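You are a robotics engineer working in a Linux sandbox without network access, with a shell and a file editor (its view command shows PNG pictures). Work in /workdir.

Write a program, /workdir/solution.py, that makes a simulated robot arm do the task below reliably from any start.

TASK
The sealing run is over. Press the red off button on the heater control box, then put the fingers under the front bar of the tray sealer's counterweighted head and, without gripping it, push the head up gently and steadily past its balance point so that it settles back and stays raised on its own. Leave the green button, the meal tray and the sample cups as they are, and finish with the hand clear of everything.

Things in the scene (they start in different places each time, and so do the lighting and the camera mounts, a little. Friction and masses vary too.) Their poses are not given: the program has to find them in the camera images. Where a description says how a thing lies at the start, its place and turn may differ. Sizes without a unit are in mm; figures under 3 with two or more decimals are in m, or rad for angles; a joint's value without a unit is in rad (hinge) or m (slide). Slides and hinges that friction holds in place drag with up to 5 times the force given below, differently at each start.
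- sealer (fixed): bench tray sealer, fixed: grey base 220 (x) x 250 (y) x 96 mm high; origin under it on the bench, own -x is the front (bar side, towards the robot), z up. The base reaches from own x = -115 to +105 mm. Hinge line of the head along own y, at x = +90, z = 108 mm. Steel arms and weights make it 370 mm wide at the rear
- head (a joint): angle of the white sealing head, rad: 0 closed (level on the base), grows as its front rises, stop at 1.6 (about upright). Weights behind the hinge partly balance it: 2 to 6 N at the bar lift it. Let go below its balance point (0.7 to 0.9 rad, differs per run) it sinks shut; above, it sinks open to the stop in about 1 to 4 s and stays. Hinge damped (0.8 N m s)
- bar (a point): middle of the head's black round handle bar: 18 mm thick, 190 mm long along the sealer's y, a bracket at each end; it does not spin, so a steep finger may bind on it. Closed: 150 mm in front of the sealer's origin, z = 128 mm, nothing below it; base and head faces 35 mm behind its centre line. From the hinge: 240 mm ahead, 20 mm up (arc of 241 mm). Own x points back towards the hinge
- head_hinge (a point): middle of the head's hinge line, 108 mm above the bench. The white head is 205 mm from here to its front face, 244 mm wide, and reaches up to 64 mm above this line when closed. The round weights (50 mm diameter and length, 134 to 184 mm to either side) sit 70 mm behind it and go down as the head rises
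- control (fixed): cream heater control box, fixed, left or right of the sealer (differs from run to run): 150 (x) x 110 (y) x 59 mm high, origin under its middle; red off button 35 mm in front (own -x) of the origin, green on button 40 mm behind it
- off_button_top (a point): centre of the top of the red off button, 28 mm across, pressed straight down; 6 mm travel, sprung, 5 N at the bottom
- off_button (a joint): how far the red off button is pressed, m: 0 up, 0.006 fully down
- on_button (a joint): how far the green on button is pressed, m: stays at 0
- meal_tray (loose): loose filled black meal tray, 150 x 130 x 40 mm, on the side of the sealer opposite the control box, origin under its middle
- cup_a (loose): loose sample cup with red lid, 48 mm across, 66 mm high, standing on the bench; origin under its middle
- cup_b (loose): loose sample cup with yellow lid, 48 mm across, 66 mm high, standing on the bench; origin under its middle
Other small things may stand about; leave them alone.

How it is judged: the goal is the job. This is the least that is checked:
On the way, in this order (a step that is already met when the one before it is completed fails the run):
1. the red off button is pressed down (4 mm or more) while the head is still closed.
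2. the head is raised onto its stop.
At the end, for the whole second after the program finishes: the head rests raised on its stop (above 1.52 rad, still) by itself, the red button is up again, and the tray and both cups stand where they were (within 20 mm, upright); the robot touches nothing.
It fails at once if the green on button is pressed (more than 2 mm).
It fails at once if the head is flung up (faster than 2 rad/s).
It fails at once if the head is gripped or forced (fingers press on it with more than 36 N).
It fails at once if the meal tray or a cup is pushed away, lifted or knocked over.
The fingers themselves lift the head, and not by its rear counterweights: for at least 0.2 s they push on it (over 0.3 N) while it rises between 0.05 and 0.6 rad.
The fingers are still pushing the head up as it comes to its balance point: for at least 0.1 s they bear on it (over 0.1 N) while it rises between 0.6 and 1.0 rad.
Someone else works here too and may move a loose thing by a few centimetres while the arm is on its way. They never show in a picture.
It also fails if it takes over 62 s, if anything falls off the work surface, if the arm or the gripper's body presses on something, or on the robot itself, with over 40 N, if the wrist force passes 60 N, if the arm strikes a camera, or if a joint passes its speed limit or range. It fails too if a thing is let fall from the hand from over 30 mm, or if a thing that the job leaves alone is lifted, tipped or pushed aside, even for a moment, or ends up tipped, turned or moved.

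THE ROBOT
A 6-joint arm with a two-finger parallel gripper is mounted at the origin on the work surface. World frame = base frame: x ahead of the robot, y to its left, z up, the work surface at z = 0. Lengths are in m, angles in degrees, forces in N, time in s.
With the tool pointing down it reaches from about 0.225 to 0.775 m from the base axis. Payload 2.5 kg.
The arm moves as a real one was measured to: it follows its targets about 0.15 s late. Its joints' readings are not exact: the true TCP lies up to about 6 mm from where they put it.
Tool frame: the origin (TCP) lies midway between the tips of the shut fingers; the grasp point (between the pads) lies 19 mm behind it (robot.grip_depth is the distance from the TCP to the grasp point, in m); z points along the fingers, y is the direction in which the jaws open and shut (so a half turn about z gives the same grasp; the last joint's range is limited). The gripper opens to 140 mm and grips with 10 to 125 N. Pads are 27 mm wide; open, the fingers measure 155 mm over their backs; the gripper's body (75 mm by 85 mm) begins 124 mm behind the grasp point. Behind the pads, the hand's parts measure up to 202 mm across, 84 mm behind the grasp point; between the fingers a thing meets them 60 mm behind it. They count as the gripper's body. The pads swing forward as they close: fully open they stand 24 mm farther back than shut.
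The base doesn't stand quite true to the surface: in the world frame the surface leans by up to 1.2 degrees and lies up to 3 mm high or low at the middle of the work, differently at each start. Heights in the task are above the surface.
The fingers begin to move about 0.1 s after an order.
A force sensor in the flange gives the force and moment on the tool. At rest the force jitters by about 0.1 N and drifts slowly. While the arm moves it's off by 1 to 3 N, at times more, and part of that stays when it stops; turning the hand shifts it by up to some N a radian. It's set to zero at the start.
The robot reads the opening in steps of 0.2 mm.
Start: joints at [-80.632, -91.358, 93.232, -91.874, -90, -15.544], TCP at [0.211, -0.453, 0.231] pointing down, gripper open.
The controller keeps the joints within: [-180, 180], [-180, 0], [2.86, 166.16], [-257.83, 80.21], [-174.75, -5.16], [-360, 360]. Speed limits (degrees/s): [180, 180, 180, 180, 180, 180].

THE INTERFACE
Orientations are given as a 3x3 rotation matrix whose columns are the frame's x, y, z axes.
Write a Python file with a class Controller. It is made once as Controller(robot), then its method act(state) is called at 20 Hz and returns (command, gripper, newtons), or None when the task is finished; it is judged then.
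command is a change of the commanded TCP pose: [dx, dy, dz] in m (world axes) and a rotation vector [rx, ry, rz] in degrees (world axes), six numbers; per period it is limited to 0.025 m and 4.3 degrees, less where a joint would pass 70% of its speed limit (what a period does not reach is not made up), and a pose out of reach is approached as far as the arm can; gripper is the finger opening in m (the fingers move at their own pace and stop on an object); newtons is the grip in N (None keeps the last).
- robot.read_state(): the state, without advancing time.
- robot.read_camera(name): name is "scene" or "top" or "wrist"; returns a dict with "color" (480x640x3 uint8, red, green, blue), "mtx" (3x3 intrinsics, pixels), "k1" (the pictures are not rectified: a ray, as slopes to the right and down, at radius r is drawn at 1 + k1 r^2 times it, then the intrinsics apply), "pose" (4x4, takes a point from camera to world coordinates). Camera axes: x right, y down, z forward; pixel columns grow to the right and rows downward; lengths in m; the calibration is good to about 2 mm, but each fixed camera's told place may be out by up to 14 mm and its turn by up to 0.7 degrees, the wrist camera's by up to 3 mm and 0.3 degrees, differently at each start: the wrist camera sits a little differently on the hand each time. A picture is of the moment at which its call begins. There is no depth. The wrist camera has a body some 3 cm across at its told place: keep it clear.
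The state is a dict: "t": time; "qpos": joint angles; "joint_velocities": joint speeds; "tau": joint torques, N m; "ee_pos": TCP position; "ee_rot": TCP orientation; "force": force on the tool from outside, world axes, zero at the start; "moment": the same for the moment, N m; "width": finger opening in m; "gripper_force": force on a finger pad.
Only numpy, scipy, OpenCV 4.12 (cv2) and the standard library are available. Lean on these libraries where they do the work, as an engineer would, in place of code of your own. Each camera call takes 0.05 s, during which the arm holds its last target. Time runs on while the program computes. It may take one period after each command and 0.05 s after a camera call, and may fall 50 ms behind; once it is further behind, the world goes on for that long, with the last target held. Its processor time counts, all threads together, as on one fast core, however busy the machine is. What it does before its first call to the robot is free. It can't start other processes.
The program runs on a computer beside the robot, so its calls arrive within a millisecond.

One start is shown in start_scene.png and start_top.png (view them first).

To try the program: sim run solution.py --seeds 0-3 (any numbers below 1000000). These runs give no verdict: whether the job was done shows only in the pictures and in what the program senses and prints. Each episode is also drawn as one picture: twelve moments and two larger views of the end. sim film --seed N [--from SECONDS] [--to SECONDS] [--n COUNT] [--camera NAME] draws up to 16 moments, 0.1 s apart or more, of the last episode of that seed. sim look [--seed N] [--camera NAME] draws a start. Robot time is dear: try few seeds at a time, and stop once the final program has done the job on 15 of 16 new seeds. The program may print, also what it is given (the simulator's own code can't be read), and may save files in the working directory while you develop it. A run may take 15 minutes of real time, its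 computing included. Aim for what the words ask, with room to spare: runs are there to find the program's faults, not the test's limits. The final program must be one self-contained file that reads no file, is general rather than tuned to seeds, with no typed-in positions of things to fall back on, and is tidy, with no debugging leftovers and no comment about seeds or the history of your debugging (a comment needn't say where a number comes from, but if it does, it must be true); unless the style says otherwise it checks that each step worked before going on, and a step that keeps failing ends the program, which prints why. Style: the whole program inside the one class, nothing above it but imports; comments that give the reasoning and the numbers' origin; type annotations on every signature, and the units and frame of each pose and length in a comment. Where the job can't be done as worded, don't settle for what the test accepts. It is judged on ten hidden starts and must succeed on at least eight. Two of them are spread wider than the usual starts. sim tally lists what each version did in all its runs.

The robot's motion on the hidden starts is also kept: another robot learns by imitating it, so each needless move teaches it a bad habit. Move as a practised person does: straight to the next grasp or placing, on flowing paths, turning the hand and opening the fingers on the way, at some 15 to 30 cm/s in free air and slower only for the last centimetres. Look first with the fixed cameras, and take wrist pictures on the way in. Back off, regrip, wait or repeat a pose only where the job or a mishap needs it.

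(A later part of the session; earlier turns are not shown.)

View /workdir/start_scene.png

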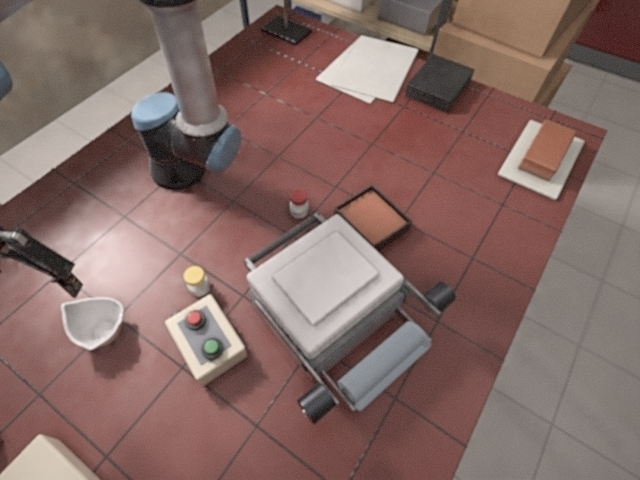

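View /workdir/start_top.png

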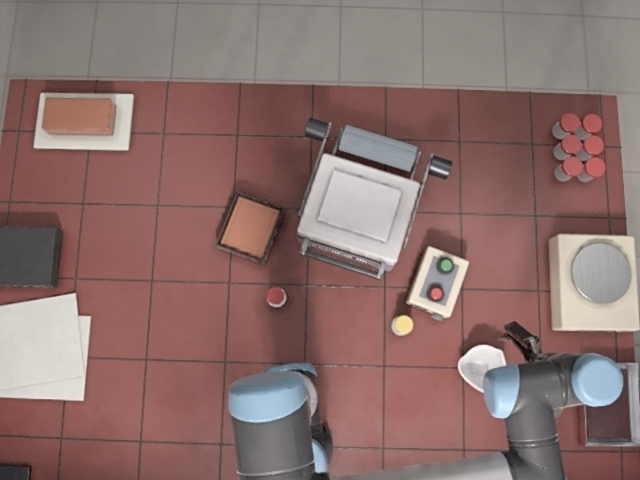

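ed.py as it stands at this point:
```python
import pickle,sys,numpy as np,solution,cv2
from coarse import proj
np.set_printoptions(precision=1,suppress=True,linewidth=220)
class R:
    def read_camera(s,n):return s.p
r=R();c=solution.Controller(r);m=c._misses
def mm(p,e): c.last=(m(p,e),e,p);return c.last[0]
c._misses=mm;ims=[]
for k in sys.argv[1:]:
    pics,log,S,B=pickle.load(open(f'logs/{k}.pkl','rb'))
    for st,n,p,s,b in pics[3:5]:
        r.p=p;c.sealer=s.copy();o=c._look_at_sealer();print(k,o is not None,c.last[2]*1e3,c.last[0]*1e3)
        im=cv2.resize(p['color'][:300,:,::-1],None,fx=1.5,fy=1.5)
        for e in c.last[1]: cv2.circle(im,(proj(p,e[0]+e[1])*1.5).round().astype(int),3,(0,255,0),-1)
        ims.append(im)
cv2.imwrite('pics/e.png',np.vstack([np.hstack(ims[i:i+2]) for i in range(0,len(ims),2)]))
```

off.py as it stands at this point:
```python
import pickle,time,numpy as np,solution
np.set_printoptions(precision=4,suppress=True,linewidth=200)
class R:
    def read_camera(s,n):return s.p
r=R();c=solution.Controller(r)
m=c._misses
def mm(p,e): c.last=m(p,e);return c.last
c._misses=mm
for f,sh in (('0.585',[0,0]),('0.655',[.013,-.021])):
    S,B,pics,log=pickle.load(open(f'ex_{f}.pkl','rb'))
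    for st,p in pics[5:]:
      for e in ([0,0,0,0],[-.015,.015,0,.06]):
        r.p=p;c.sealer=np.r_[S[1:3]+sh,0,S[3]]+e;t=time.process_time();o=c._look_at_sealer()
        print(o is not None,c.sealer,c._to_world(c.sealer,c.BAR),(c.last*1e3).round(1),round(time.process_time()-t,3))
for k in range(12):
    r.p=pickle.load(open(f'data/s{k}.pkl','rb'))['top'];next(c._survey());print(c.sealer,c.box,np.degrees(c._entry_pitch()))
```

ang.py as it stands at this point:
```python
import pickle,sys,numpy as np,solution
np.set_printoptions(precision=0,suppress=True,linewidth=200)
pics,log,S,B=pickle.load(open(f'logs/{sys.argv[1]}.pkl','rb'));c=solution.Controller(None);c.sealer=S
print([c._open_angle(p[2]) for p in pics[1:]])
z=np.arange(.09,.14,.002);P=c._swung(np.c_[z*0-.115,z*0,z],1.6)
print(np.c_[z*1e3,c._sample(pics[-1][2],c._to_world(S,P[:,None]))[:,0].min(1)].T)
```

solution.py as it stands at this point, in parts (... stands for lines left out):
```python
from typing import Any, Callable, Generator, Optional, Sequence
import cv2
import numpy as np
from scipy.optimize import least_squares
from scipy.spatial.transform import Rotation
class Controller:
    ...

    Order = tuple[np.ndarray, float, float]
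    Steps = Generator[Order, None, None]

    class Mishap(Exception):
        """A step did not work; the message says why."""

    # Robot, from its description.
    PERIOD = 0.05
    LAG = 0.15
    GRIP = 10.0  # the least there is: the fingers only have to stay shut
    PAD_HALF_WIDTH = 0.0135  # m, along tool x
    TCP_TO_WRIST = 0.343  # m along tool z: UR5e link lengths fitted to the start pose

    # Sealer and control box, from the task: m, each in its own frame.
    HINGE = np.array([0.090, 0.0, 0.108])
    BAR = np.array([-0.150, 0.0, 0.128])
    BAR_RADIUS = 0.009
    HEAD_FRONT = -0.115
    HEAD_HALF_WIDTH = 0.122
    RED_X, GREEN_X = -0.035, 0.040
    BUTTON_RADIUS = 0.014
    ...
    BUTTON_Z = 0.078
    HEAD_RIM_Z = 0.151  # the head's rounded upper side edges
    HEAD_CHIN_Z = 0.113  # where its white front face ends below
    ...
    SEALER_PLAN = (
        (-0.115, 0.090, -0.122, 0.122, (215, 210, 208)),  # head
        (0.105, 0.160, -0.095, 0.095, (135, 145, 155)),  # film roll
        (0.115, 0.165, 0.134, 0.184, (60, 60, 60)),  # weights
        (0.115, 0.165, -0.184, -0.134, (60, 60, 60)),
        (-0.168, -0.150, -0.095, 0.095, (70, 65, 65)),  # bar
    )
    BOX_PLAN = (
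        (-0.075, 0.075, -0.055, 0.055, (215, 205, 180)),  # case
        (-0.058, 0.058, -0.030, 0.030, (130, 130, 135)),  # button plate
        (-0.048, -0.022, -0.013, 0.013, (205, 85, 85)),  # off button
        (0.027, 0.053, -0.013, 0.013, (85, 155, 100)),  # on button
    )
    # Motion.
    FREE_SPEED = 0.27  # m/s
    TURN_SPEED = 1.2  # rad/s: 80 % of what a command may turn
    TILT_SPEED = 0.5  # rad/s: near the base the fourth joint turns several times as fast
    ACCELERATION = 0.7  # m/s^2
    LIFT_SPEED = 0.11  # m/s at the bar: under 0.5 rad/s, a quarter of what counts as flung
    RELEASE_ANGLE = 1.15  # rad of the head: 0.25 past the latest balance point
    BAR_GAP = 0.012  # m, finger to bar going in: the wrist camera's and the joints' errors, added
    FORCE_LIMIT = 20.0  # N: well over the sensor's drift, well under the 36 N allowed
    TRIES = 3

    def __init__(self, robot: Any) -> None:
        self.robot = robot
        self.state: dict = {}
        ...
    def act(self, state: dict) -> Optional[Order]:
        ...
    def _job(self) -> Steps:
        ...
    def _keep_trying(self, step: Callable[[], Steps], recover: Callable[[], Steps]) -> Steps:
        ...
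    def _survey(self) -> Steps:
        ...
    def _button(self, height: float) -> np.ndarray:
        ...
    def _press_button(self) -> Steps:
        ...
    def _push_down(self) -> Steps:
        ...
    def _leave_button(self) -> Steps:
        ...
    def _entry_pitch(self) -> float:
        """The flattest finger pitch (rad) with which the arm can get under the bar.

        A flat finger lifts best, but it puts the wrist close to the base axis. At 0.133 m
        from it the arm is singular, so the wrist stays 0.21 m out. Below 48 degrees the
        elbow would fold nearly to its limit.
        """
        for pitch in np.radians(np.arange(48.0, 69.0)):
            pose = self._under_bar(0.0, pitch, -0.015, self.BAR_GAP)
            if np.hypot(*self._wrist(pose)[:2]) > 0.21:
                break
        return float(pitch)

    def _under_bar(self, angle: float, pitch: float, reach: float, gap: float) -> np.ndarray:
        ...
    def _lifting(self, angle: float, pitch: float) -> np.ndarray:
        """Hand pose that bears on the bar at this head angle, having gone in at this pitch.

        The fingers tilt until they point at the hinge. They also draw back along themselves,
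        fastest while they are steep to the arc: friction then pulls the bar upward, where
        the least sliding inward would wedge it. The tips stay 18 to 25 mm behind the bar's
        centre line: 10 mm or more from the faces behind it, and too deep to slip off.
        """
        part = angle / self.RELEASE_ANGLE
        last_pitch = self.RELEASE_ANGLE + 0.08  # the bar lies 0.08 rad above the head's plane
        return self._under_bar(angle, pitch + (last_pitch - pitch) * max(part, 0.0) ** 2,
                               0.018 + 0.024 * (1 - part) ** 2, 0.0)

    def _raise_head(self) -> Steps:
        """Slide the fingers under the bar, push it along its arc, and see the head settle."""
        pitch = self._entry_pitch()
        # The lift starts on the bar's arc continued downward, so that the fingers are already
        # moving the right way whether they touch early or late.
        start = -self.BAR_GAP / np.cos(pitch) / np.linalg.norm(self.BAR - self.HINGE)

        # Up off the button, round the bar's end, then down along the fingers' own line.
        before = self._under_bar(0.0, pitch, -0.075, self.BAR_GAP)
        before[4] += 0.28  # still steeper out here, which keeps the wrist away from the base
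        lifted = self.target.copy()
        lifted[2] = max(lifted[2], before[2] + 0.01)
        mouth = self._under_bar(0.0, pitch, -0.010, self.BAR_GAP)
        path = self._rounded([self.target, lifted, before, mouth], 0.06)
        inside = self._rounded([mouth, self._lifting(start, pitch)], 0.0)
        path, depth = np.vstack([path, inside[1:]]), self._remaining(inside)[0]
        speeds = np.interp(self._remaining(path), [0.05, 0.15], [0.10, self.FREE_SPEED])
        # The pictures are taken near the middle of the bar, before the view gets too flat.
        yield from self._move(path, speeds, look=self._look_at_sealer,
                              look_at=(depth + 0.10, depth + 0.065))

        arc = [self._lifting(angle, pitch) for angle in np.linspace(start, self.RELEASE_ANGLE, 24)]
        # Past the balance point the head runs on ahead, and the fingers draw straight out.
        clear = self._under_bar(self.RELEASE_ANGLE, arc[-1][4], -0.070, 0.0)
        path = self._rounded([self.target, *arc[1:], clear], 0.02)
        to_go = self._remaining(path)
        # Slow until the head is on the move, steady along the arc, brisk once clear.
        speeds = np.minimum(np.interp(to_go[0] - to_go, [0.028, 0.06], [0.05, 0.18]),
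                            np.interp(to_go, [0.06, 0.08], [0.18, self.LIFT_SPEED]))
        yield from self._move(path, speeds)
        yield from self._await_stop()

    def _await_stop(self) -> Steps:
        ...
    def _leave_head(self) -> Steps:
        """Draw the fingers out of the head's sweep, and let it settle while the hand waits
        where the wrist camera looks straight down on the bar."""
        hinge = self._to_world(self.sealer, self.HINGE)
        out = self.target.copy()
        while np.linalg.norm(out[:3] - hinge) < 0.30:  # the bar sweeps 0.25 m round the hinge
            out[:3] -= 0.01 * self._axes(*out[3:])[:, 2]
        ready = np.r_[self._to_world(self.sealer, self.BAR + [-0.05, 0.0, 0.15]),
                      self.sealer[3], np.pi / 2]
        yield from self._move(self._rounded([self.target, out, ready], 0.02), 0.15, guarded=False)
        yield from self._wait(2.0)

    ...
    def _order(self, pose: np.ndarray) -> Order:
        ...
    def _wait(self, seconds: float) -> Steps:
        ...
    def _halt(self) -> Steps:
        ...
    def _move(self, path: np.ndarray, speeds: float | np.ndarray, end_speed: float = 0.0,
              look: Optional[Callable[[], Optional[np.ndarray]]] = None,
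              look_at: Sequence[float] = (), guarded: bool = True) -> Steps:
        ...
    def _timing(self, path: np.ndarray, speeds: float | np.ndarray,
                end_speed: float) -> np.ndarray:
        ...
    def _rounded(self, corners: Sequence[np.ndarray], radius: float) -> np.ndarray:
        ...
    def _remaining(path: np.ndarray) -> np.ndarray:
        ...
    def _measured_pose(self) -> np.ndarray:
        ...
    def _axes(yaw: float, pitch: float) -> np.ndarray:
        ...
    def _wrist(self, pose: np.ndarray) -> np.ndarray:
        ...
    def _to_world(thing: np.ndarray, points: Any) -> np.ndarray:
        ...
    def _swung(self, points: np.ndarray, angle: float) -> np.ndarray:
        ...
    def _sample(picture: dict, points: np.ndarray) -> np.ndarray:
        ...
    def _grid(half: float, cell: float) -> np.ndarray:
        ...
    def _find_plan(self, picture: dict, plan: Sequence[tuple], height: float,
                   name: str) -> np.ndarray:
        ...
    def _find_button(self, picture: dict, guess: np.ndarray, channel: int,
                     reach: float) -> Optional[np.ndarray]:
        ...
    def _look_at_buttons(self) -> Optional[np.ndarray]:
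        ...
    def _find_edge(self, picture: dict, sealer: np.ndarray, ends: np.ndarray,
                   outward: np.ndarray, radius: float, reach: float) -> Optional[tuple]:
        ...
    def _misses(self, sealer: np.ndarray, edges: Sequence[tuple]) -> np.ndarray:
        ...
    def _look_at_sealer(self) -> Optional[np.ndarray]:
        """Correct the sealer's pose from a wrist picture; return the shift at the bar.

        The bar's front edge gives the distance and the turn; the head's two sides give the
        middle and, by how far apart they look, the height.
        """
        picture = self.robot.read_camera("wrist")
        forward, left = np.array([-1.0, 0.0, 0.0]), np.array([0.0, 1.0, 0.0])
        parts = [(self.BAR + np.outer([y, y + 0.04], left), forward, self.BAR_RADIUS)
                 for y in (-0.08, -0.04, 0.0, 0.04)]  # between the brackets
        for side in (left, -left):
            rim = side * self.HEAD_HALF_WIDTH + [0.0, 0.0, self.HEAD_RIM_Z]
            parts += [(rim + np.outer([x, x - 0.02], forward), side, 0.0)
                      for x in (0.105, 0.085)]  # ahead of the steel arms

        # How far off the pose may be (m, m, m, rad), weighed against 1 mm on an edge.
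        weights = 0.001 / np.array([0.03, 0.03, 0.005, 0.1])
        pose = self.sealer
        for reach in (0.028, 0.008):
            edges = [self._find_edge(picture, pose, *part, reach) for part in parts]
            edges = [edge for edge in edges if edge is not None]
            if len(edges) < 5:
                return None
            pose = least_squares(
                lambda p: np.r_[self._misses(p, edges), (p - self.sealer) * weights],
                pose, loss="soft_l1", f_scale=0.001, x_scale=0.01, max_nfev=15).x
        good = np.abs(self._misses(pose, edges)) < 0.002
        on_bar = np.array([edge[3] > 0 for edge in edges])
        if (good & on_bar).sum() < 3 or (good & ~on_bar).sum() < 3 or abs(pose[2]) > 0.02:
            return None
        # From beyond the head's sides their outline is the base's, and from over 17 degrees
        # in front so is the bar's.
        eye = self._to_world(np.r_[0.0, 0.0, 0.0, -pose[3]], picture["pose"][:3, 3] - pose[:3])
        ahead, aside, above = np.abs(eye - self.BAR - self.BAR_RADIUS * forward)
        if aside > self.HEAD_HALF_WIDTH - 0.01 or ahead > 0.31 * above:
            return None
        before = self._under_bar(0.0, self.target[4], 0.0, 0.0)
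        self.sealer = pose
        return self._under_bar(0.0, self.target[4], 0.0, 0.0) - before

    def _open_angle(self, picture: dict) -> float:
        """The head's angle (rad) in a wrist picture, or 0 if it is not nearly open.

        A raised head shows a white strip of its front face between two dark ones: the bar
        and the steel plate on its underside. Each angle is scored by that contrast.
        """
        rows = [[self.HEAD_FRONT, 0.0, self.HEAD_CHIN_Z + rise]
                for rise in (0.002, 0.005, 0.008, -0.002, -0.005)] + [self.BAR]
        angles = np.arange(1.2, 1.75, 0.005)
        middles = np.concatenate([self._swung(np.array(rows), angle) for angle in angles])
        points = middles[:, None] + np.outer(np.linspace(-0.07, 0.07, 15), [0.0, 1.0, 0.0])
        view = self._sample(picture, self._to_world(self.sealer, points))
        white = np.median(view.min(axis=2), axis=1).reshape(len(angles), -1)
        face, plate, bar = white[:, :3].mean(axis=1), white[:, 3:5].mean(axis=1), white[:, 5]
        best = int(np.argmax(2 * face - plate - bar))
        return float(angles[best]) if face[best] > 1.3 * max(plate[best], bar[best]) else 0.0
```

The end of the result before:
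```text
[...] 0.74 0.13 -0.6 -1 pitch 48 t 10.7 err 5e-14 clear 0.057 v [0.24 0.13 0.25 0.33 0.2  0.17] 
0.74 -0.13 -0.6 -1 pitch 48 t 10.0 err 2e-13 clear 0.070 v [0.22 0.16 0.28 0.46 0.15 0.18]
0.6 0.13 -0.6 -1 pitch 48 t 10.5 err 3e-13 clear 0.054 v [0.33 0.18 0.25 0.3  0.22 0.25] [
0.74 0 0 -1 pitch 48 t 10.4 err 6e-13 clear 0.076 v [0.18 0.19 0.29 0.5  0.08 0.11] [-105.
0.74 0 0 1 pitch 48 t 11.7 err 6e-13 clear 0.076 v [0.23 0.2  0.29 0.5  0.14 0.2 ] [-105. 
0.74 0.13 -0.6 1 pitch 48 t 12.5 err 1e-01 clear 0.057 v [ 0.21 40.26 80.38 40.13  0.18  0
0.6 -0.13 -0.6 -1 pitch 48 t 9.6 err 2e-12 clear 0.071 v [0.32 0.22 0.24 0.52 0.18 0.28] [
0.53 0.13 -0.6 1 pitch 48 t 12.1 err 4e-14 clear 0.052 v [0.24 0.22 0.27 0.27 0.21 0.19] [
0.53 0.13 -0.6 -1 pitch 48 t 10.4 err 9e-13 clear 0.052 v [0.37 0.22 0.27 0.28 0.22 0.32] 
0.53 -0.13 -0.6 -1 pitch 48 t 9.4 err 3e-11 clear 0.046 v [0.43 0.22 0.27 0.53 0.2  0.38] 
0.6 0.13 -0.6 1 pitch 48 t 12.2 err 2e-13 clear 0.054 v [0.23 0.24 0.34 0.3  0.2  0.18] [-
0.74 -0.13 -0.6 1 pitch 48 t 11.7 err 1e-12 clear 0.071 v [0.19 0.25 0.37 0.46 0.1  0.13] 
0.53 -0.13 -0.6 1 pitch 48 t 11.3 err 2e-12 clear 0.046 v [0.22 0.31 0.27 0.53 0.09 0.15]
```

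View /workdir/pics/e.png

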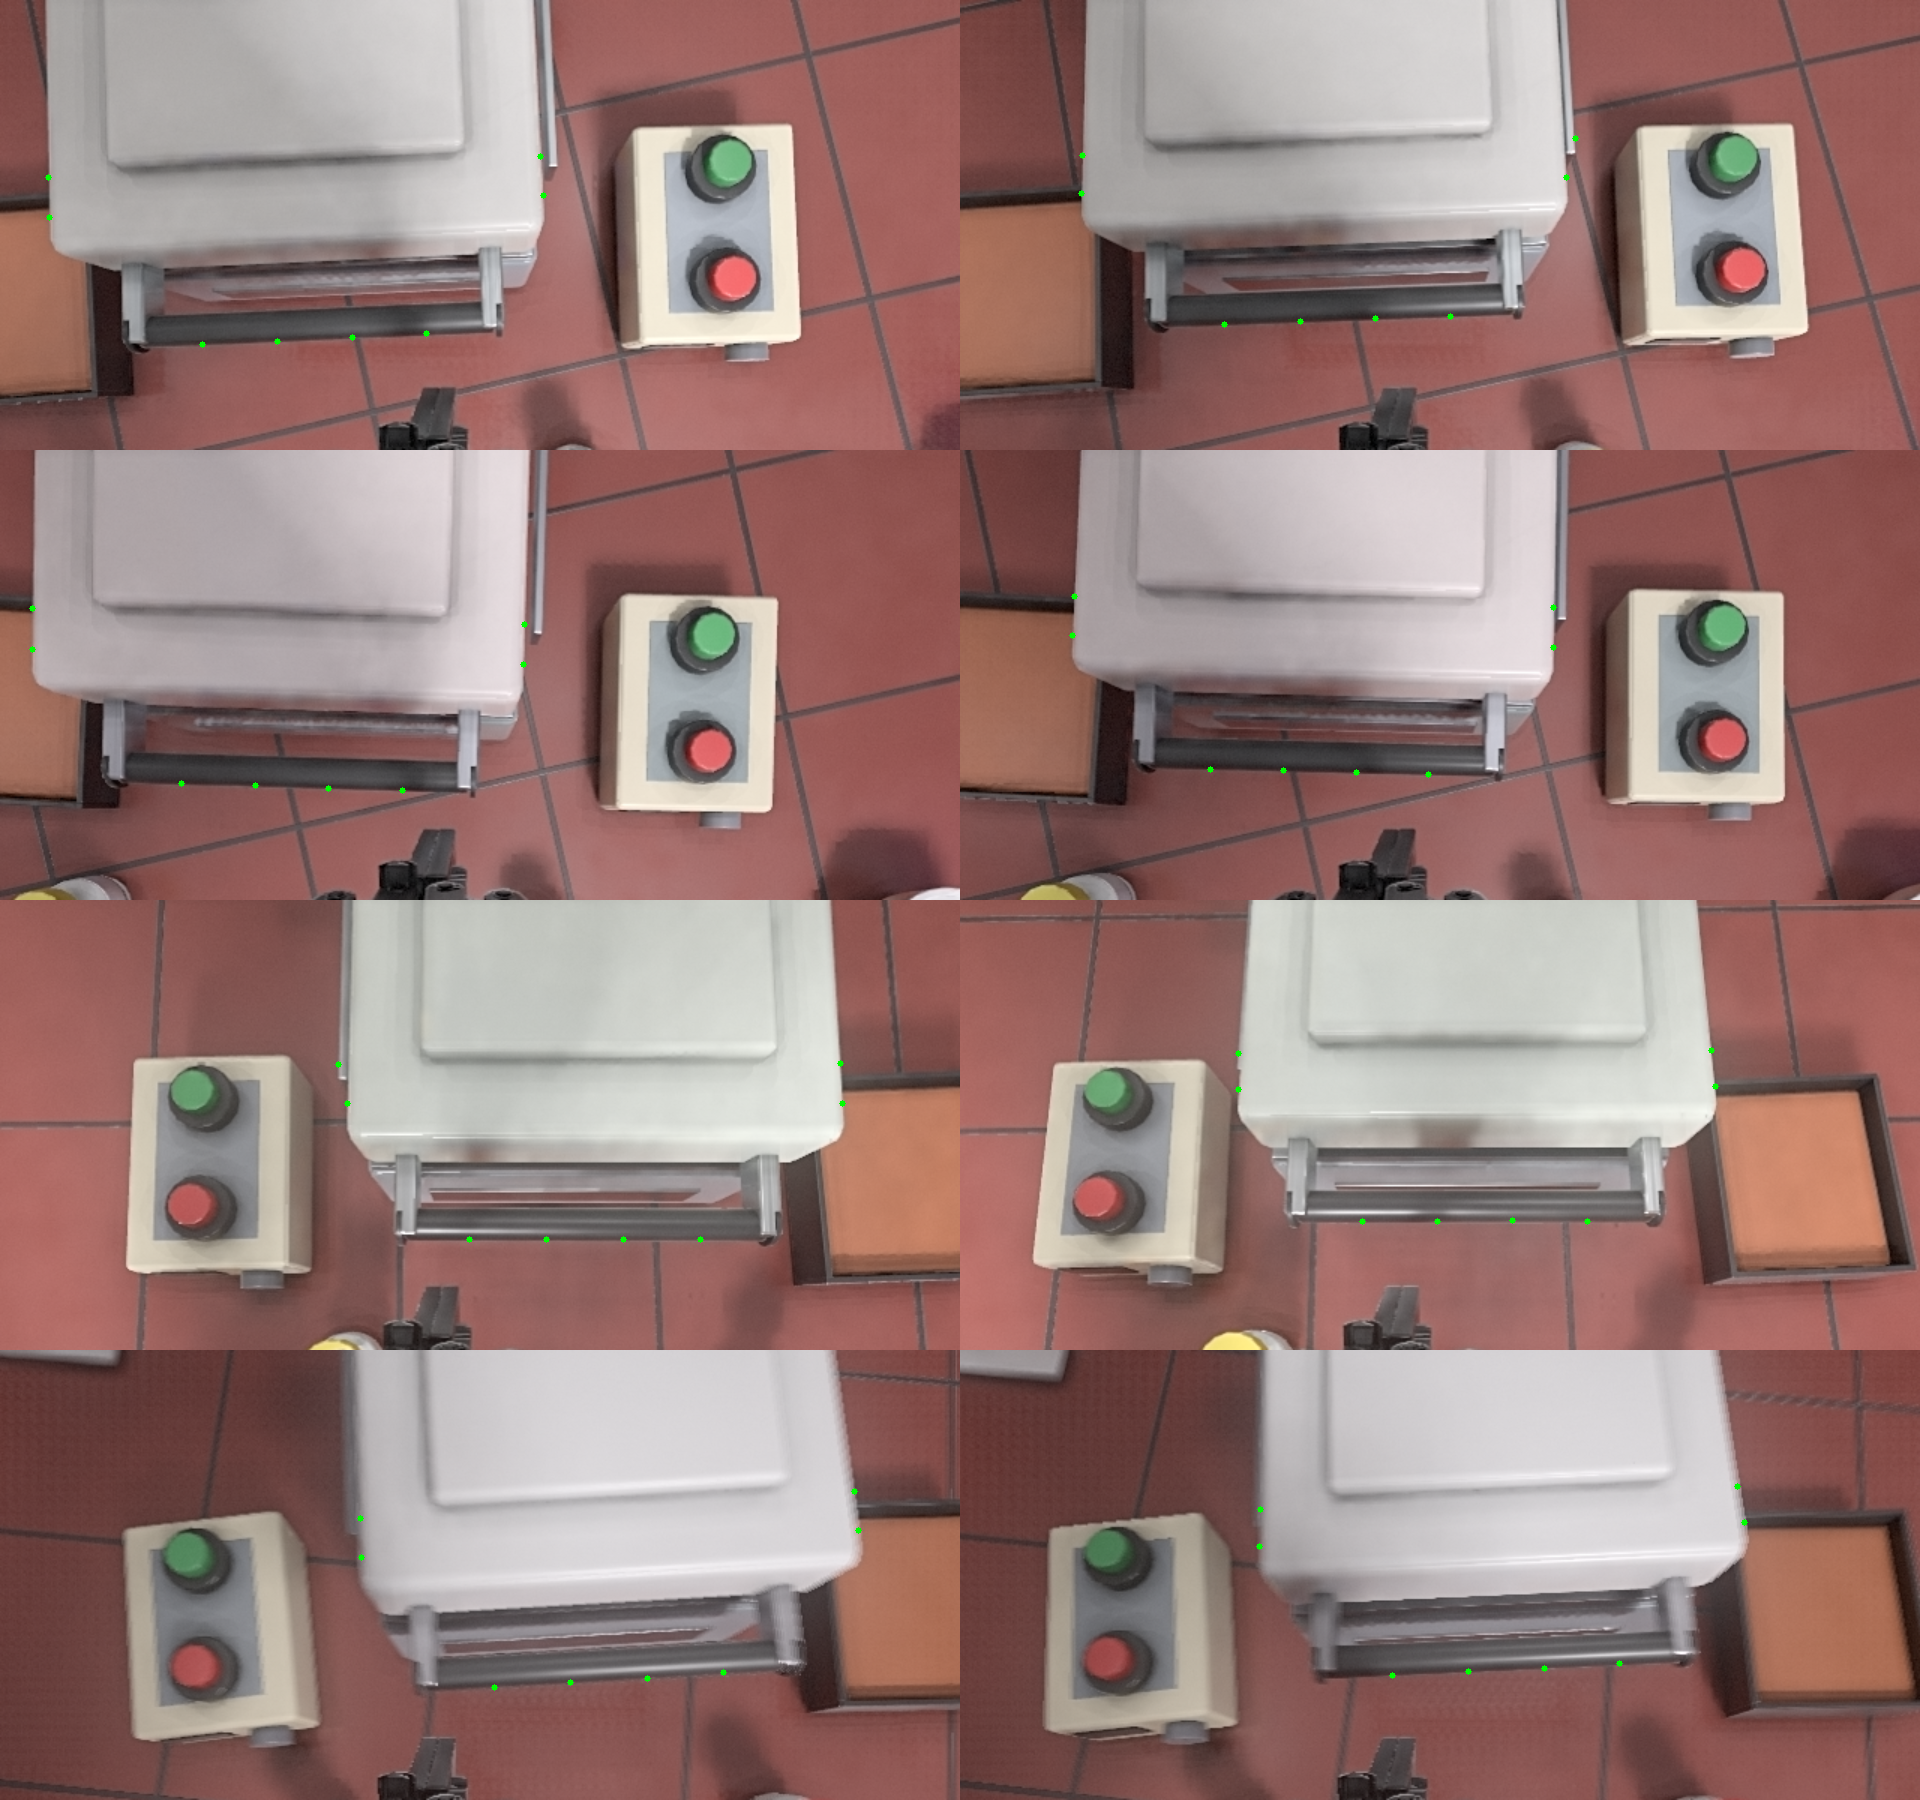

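```bash
cd /workdir; python3 - <<'E'
s=open('solution.py').read()
s=s.replace("[x, x - 0.02]","[x, x - 0.012]").replace("(0.105, 0.085)]","(0.107, 0.095)]").replace("        for reach in (0.028, 0.008):","        for reach in (0.028, 0.018):  # m; the second pass samples where the first found things")
open('solution.py','w').write(s)
E
python3 ed.py 0 4 5 6 7 9 10 11 12 13 14; python3 off.py | head -20 | cut -c1-70; awk 'length>100' solution.py; sim run solution.py --seeds 200-207
```

```text
0 False [668.7 -30.4   0.  189.9] [ 0.1  0.  -0.  -0.1 -0.5  0.5]
0 True [668.8 -29.4  -1.4 186.4] [-0.  -0.   0.   0.   0.1  0.1 -0.1 -0.1]
4 True [ 568.   -51.9    5.2 -288.4] [ 0.  -0.2  0.2 -0.  -0.1  0.3 -0.  -0.1]
4 True [ 568.1  -52.1    5.  -291.3] [ 0.  0. -0. -0. -0. -0.  0.  0.]
5 True [592.7 108.4   2.6 290.3] [ 0.   0.  -0.  -0.   0.1  0.  -0.1 -0.1]
5 True [591.9 107.9   2.1 287.7] [-0.1  0.1  0.2 -0.2 -0.   0.  -0.   0. ]
6 True [ 587.    56.8    8.1 -180. ] [-0.  -0.   0.   0.   0.1  0.1 -0.1 -0.1]
6 True [ 585.9   57.1    6.6 -178.9] [-0.2  0.2  0.2 -0.2 -0.  -0.   0.   0. ]
7 True [ 588.4   56.     7.4 -187. ] [ 0.2 -0.4  0.1  0.1  0.1  0.1 -0.1 -0.1]
7 True [ 587.6   56.2    6.4 -186.2] [ 0.   0.  -0.  -0.  -0.1 -0.1  0.1  0.1]
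9 True [ 568.   -51.9    5.4 -288.3] [ 0.  -0.2  0.2 -0.  -0.1  0.3 -0.  -0.1]
9 True [ 568.1  -52.2    4.6 -292. ] [ 0.  0. -0. -0. -0. -0.  0.  0.]
10 False [ 644.3   -5.6   -0.  -436.9] [-0.1  0.1  0.2 -0.2 -0.   0. ]
10 False [ 644.    -6.6    0.2 -433. ] [-0.  -0.1  0.3 -0.2  0.   0. ]
11 True [ 595.8  -31.8   -0.2 -164.1] [-0.  -0.   0.   0.  -0.2  0.2  0.   0. ]
11 True [ 595.9  -31.6   -0.9 -162.6] [ 0.   0.  -0.  -0.  -0.2  0.2  0.   0. ]
12 True [ 570.7  -85.6   -2.  -238.9] [ 0.   0.  -0.  -0.  -0.1 -0.1  0.   0. ]
12 True [ 570.8  -85.5   -2.7 -239. ] [ 0.1  0.1 -0.4  0.2 -0.1 -0.1  0.1  0.1]
13 True [ 640.4 -120.5   -1.2   -1.5] [ 0. -0. -0. -0. -0. -0.  0.  0.]
13 True [ 639.5 -120.5   -2.2   -2. ] [ 0.1 -0.2 -0.   0.1 -0.1 -0.1  0.1  0.1]
14 True [653.3 117.1   1.7 164. ] [-0.2  0.2  0.1 -0.   0.3 -0.2  0.2 -0.3]
14 True [652.8 117.6   1.  167.5] [-0.2  0.3 -0.1 -0.  -0.  -0.   0.2 -0.2]
False [0.585  0.105  0.     0.3142] [0.4423 0.0586 0.128 ] [ 0. -0. -0
False [0.57   0.12   0.     0.3742] [0.4304 0.0652 0.128 ] [ 0.   0.  
True [0.5939 0.1088 0.0024 0.2936] [0.4503 0.0653 0.1304] [ 0.   0.  -
True [0.594  0.1082 0.0024 0.2902] [0.4502 0.0653 0.1304] [ 0.   0.2 -
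True [0.5929 0.1081 0.0018 0.2884] [0.4491 0.0654 0.1298] [-0.  -0.1  
True [0.5928 0.1084 0.0023 0.2917] [0.4492 0.0653 0.1303] [-0.1  0.1  
True [0.5912 0.1081 0.0019 0.2873] [0.4473 0.0655 0.1299] [-0.1  0.1  
True [0.5911 0.1083 0.002  0.2903] [0.4473 0.0654 0.13  ] [ 0.1  0.  -
False [0.585  0.105  0.     0.3142] [0.4423 0.0586 0.128 ] [-0.2  0.3 
False [0.57   0.12   0.     0.3742] [0.4304 0.0652 0.128 ] [ 0.1  0.2 
False [ 0.668  -0.031   0.      0.2094] [ 0.5213 -0.0622  0.128 ] [ 0.
False [ 0.653  -0.016   0.      0.2694] [ 0.5084 -0.0559  0.128 ] [ 0.
False [ 0.668  -0.031   0.      0.2094] [ 0.5213 -0.0622  0.128 ] [ 0.
False [ 0.653  -0.016   0.      0.2694] [ 0.5084 -0.0559  0.128 ] [ 0.
True [ 0.6692 -0.0299 -0.0017  0.1854] [ 0.5218 -0.0575  0.1263] [ 0. 
True [ 0.6695 -0.0299 -0.0027  0.1863] [ 0.5221 -0.0577  0.1253] [ 0.2
True [ 0.6698 -0.0304 -0.0022  0.1855] [ 0.5223 -0.0581  0.1258] [ 0. 
True [ 0.6701 -0.0306 -0.0022  0.1837] [ 0.5226 -0.058   0.1258] [ 0.2
False [ 0.668  -0.031   0.      0.2094] [ 0.5213 -0.0622  0.128 ] [ 0.
False [ 0.653  -0.016   0.      0.2694] [ 0.5084 -0.0559  0.128 ] [ 0.
seed 200: ran (14.22 s, 0.07 s of it while the program computed)
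  peaks (forces smoothed over 0.04 s; joint_speed as a share of its limit): {'wrist_N': 14.23, 'joint_speed': 0.35}
  printed:
    Done: the off button was pressed and the head rests on its stop.
seed 201: ran (14.21 s, 0.06 s of it while the program computed)
  peaks (forces smoothed over 0.04 s; joint_speed as a share of its limit): {'wrist_N': 14.23, 'joint_speed': 0.48}
  printed:
    Done: the off button was pressed and the head rests on its stop.
seed 202: ran (12.67 s, 0.07 s of it while the program computed)
  peaks (forces smoothed over 0.04 s; joint_speed as a share of its limit): {'wrist_N': 11.92, 'joint_speed': 0.34}
  printed:
    Done: the off button was pressed and the head rests on its stop.
seed 203: ran (14.22 s, 0.07 s of it while the program computed)
  peaks (forces smoothed over 0.04 s; joint_speed as a share of its limit): {'wrist_N': 15.22, 'joint_speed': 0.41}
  printed:
    Done: the off button was pressed and the head rests on its stop.
seed 204: ran (14.37 s, 0.07 s of it while the program computed)
  peaks (forces smoothed over 0.04 s; joint_speed as a share of its limit): {'wrist_N': 13.23, 'joint_speed': 0.48}
  printed:
    Done: the off button was pressed and the head rests on its stop.
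seed 205: ran (13.72 s, 0.07 s of it while the program computed)
  peaks (forces smoothed over 0.04 s; joint_speed as a share of its limit): {'wrist_N': 16.37, 'joint_speed': 0.31}
  printed:
    Done: the off button was pressed and the head rests on its stop.
seed 206: ran (12.56 s, 0.06 s of it while the program computed)
  peaks (forces smoothed over 0.04 s; joint_speed as a share of its limit): {'wrist_N': 14.7, 'joint_speed': 0.35}
  printed:
    Done: the off button was pressed and the head rests on its stop.
seed 207: ran (12.62 s, 0.07 s of it while the program computed)
  peaks (forces smoothed over 0.04 s; joint_speed as a share of its limit): {'wrist_N': 14.02, 'joint_speed': 0.43}
  printed:
    Done: the off button was pressed and the head rests on its stop.
seed 200 drawn, picture: /workdir/pics/film_37_200.png
seed 201 drawn, picture: /workdir/pics/film_37_201.png
seed 202 drawn, picture: /workdir/pics/film_37_202.png
seed 203 drawn, picture: /workdir/pics/film_37_203.png
seed 204 drawn, picture: /workdir/pics/film_37_204.png
seed 205 drawn, picture: /workdir/pics/film_37_205.png
seed 206 drawn, picture: /workdir/pics/film_37_206.png
seed 207 drawn, picture: /workdir/pics/film_37_207.png
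8 run
```

```bash
cd /workdir; cat > ends.py <<'E'
import sys,cv2,numpy as np
o=[]
for f in sys.argv[1:]:
    im=cv2.imread(f);o.append(np.hstack([np.vstack([im[:225,:300],im[450:675,900:]]),im[675:,600:]]))
cv2.imwrite('pics/ends.png',np.vstack([np.hstack(o[i:i+2]) for i in range(0,len(o),2)]))
E
python3 ends.py pics/film_37_20*.png; sim film --seed 204 --from 3.5 --to 12 --n 16
```

View /workdir/pics/ends.png

View /workdir/pics/film_37_202.png

```text
picture: /workdir/pics/part_1_204.png
```

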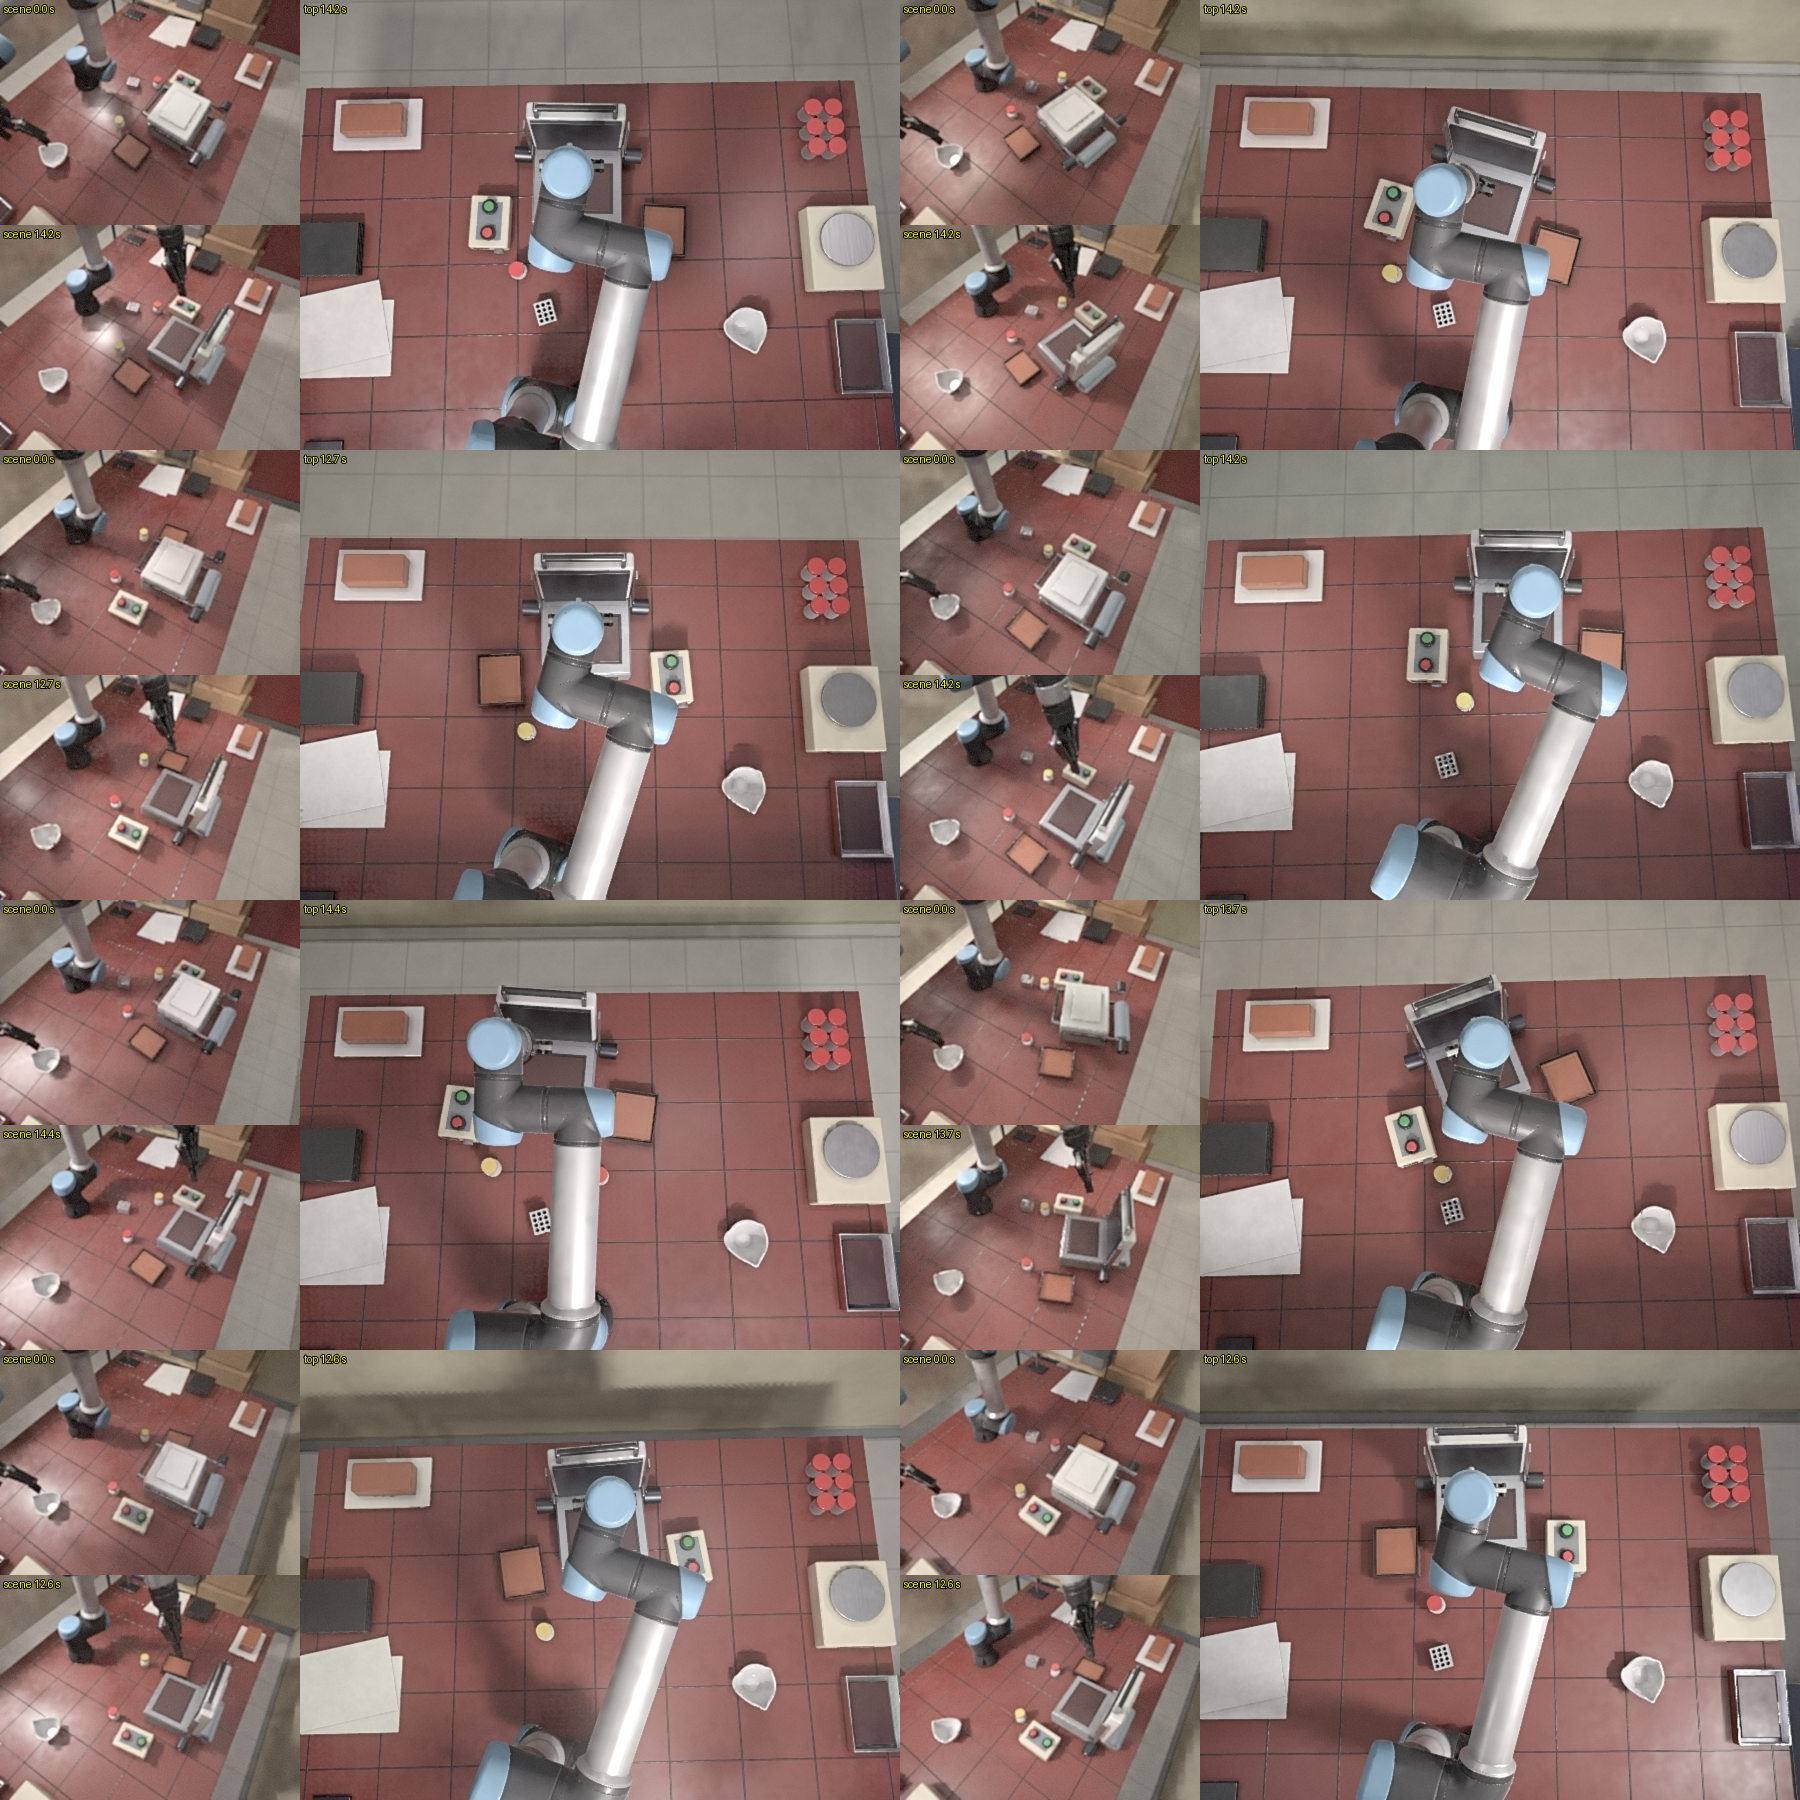

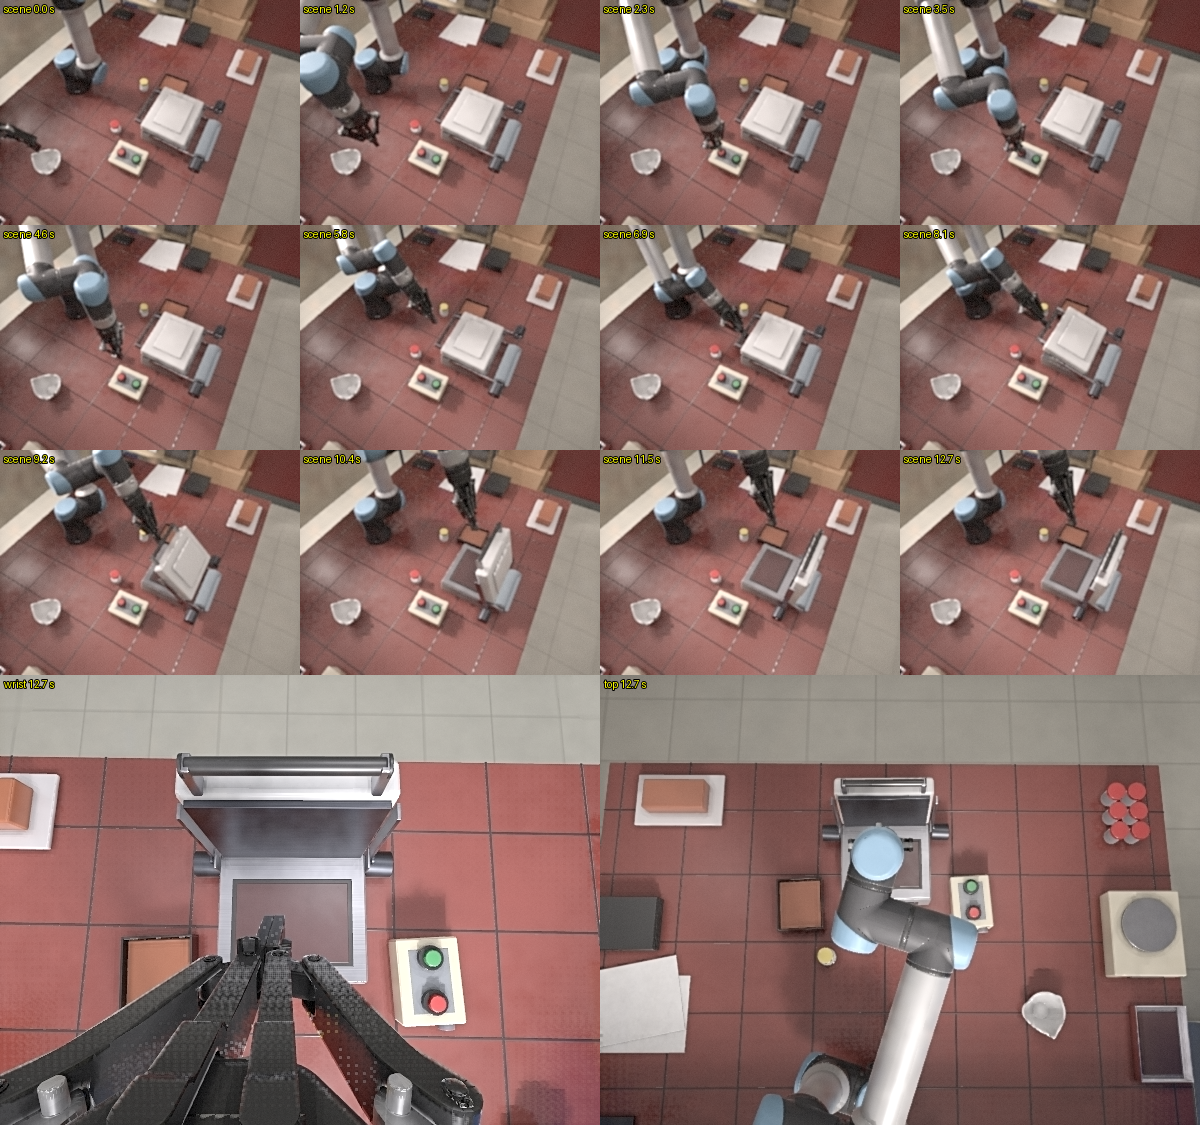

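```bash
cd /workdir; python3 - <<'E'
s=open('solution.py').read()
def rep(a,b):
    global s
    assert s.count(a)==1,a
    s=s.replace(a,b)
rep('''        rows = [[self.HEAD_FRONT, 0.0, self.HEAD_CHIN_Z + rise]
                for rise in (0.002, 0.005, 0.008, -0.002, -0.005)] + [self.BAR]
''','''        # Lines across the closed head (m, sealer frame): on the face, the plate and the bar.
        rows = [[self.HEAD_FRONT, 0.0, self.HEAD_CHIN_Z + rise]
                for rise in (0.002, 0.005, 0.008, -0.002, -0.005)]
        rows += [self.BAR + [0.0, 0.0, rise] for rise in (-0.005, 0.0, 0.005)]
''')
rep('''        face, plate, bar = white[:, :3].mean(axis=1), white[:, 3:5].mean(axis=1), white[:, 5]
''','''        face, plate = white[:, :3].mean(axis=1), white[:, 3:5].mean(axis=1)
        bar = white[:, 5:].min(axis=1)  # its darkest line, since a glint may run along it
''')
rep('''The tips stay 18 to 25 mm behind the bar's
        centre line: 10 mm or more from the faces behind it, and too deep to slip off.''','''The tips reach 42 mm past the bar at first
        and 18 mm at last: too far to slip off, yet 10 mm or more from the faces behind it.''')
rep("# m along tool z: UR5e link lengths fitted to the start pose","# m along tool z: from the start pose and a UR5e's link lengths")
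rep("    # Robot, from its description.\n","    # Robot.\n")
rep("    PERIOD = 0.05\n    LAG = 0.15\n    GRIP = 10.0  # the least","    PERIOD = 0.05  # s\n    LAG = 0.15  # s by which the arm follows its target\n    GRIP = 10.0  # N, the least")
rep("going in: the wrist camera's and the joints' errors, added","going in: over the camera's and joints' errors together")
rep("elbow would fold nearly","elbow can fold nearly")
rep("        # Up off the button, round the bar's end, then down along the fingers' own line.","        # Hand poses: up off the button, round the bar's end, then in along the fingers' line.")
rep("        ready = np.r_[","        # Hand pose 0.05 m before the bar and 0.15 m over it, outside that sweep too.\n        ready = np.r_[")
open('solution.py','w').write(s)
E
awk 'length>100' solution.py; for k in 0 4 5 6 8 11 12 13 14; do python3 ang.py $k | head -1 | sed -E 's/([0-9]\.[0-9]{3})[0-9]+/\1/g'; done; sim run solution.py --seeds 300-307 | grep -v drawn
```

```text
[0.0, 0.0, 0.0, 0.0, 1.414, 1.444, 1.604, 1.604, 1.604, 1.604, 1.604, 1.604, 1.604, 1.604, 1.604, 1.604]
[0.0, 0.0, 0.0, 0.0, 1.479, 1.469, 1.589, 1.589]
[1.664, 0.0, 0.0, 0.0, 1.324, 1.429, 1.544, 1.589, 1.589]
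[1.624, 0.0, 0.0, 0.0, 1.369, 1.499, 1.594, 1.594]
[0.0, 0.0, 0.0, 0.0, 1.394, 1.489, 1.559, 1.564, 1.564]
[0.0, 0.0, 0.0, 0.0, 1.449, 1.409, 1.504, 1.574, 1.574, 1.574]
[0.0, 0.0, 0.0, 0.0, 1.464, 1.409, 1.499, 1.594, 1.594, 1.594]
[1.739, 0.0, 0.0, 0.0, 1.529, 1.484, 1.564, 1.579, 1.579]
[0.0, 0.0, 0.0, 0.0, 1.419, 1.524, 1.559, 1.559, 1.559]
seed 300: ran (12.48 s, 0.08 s of it while the program computed)
  peaks (forces smoothed over 0.04 s; joint_speed as a share of its limit): {'wrist_N': 17.11, 'joint_speed': 0.48}
  printed:
    Done: the off button was pressed and the head rests on its stop.
seed 301: ran (12.26 s, 0.16 s of it while the program computed)
  peaks (forces smoothed over 0.04 s; joint_speed as a share of its limit): {'wrist_N': 14.07, 'joint_speed': 0.27}
  printed:
    Done: the off button was pressed and the head rests on its stop.
seed 302: ran (14.1 s, 0.05 s of it while the program computed)
  peaks (forces smoothed over 0.04 s; joint_speed as a share of its limit): {'wrist_N': 15.87, 'joint_speed': 0.35}
  printed:
    Done: the off button was pressed and the head rests on its stop.
seed 303: ran (12.31 s, 0.16 s of it while the program computed)
  peaks (forces smoothed over 0.04 s; joint_speed as a share of its limit): {'wrist_N': 16.15, 'joint_speed': 0.47}
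  printed:
    Done: the off button was pressed and the head rests on its stop.
seed 304: ran (13.85 s)
  peaks (forces smoothed over 0.04 s; joint_speed as a share of its limit): {'wrist_N': 14.89, 'joint_speed': 0.36}
  printed:
    Done: the off button was pressed and the head rests on its stop.
seed 305: ran (12.97 s, 0.07 s of it while the program computed)
  peaks (forces smoothed over 0.04 s; joint_speed as a share of its limit): {'wrist_N': 16.44, 'joint_speed': 0.49}
  printed:
    Done: the off button was pressed and the head rests on its stop.
seed 306: ran (13.36 s, 0.06 s of it while the program computed)
  peaks (forces smoothed over 0.04 s; joint_speed as a share of its limit): {'wrist_N': 12.35, 'joint_speed': 0.26}
  printed:
    Done: the off button was pressed and the head rests on its stop.
seed 307: ran (13.53 s, 0.08 s of it while the program computed)
  peaks (forces smoothed over 0.04 s; joint_speed as a share of its limit): {'wrist_N': 14.5, 'joint_speed': 0.25}
  printed:
    Done: the off button was pressed and the head rests on its stop.
8 run
```

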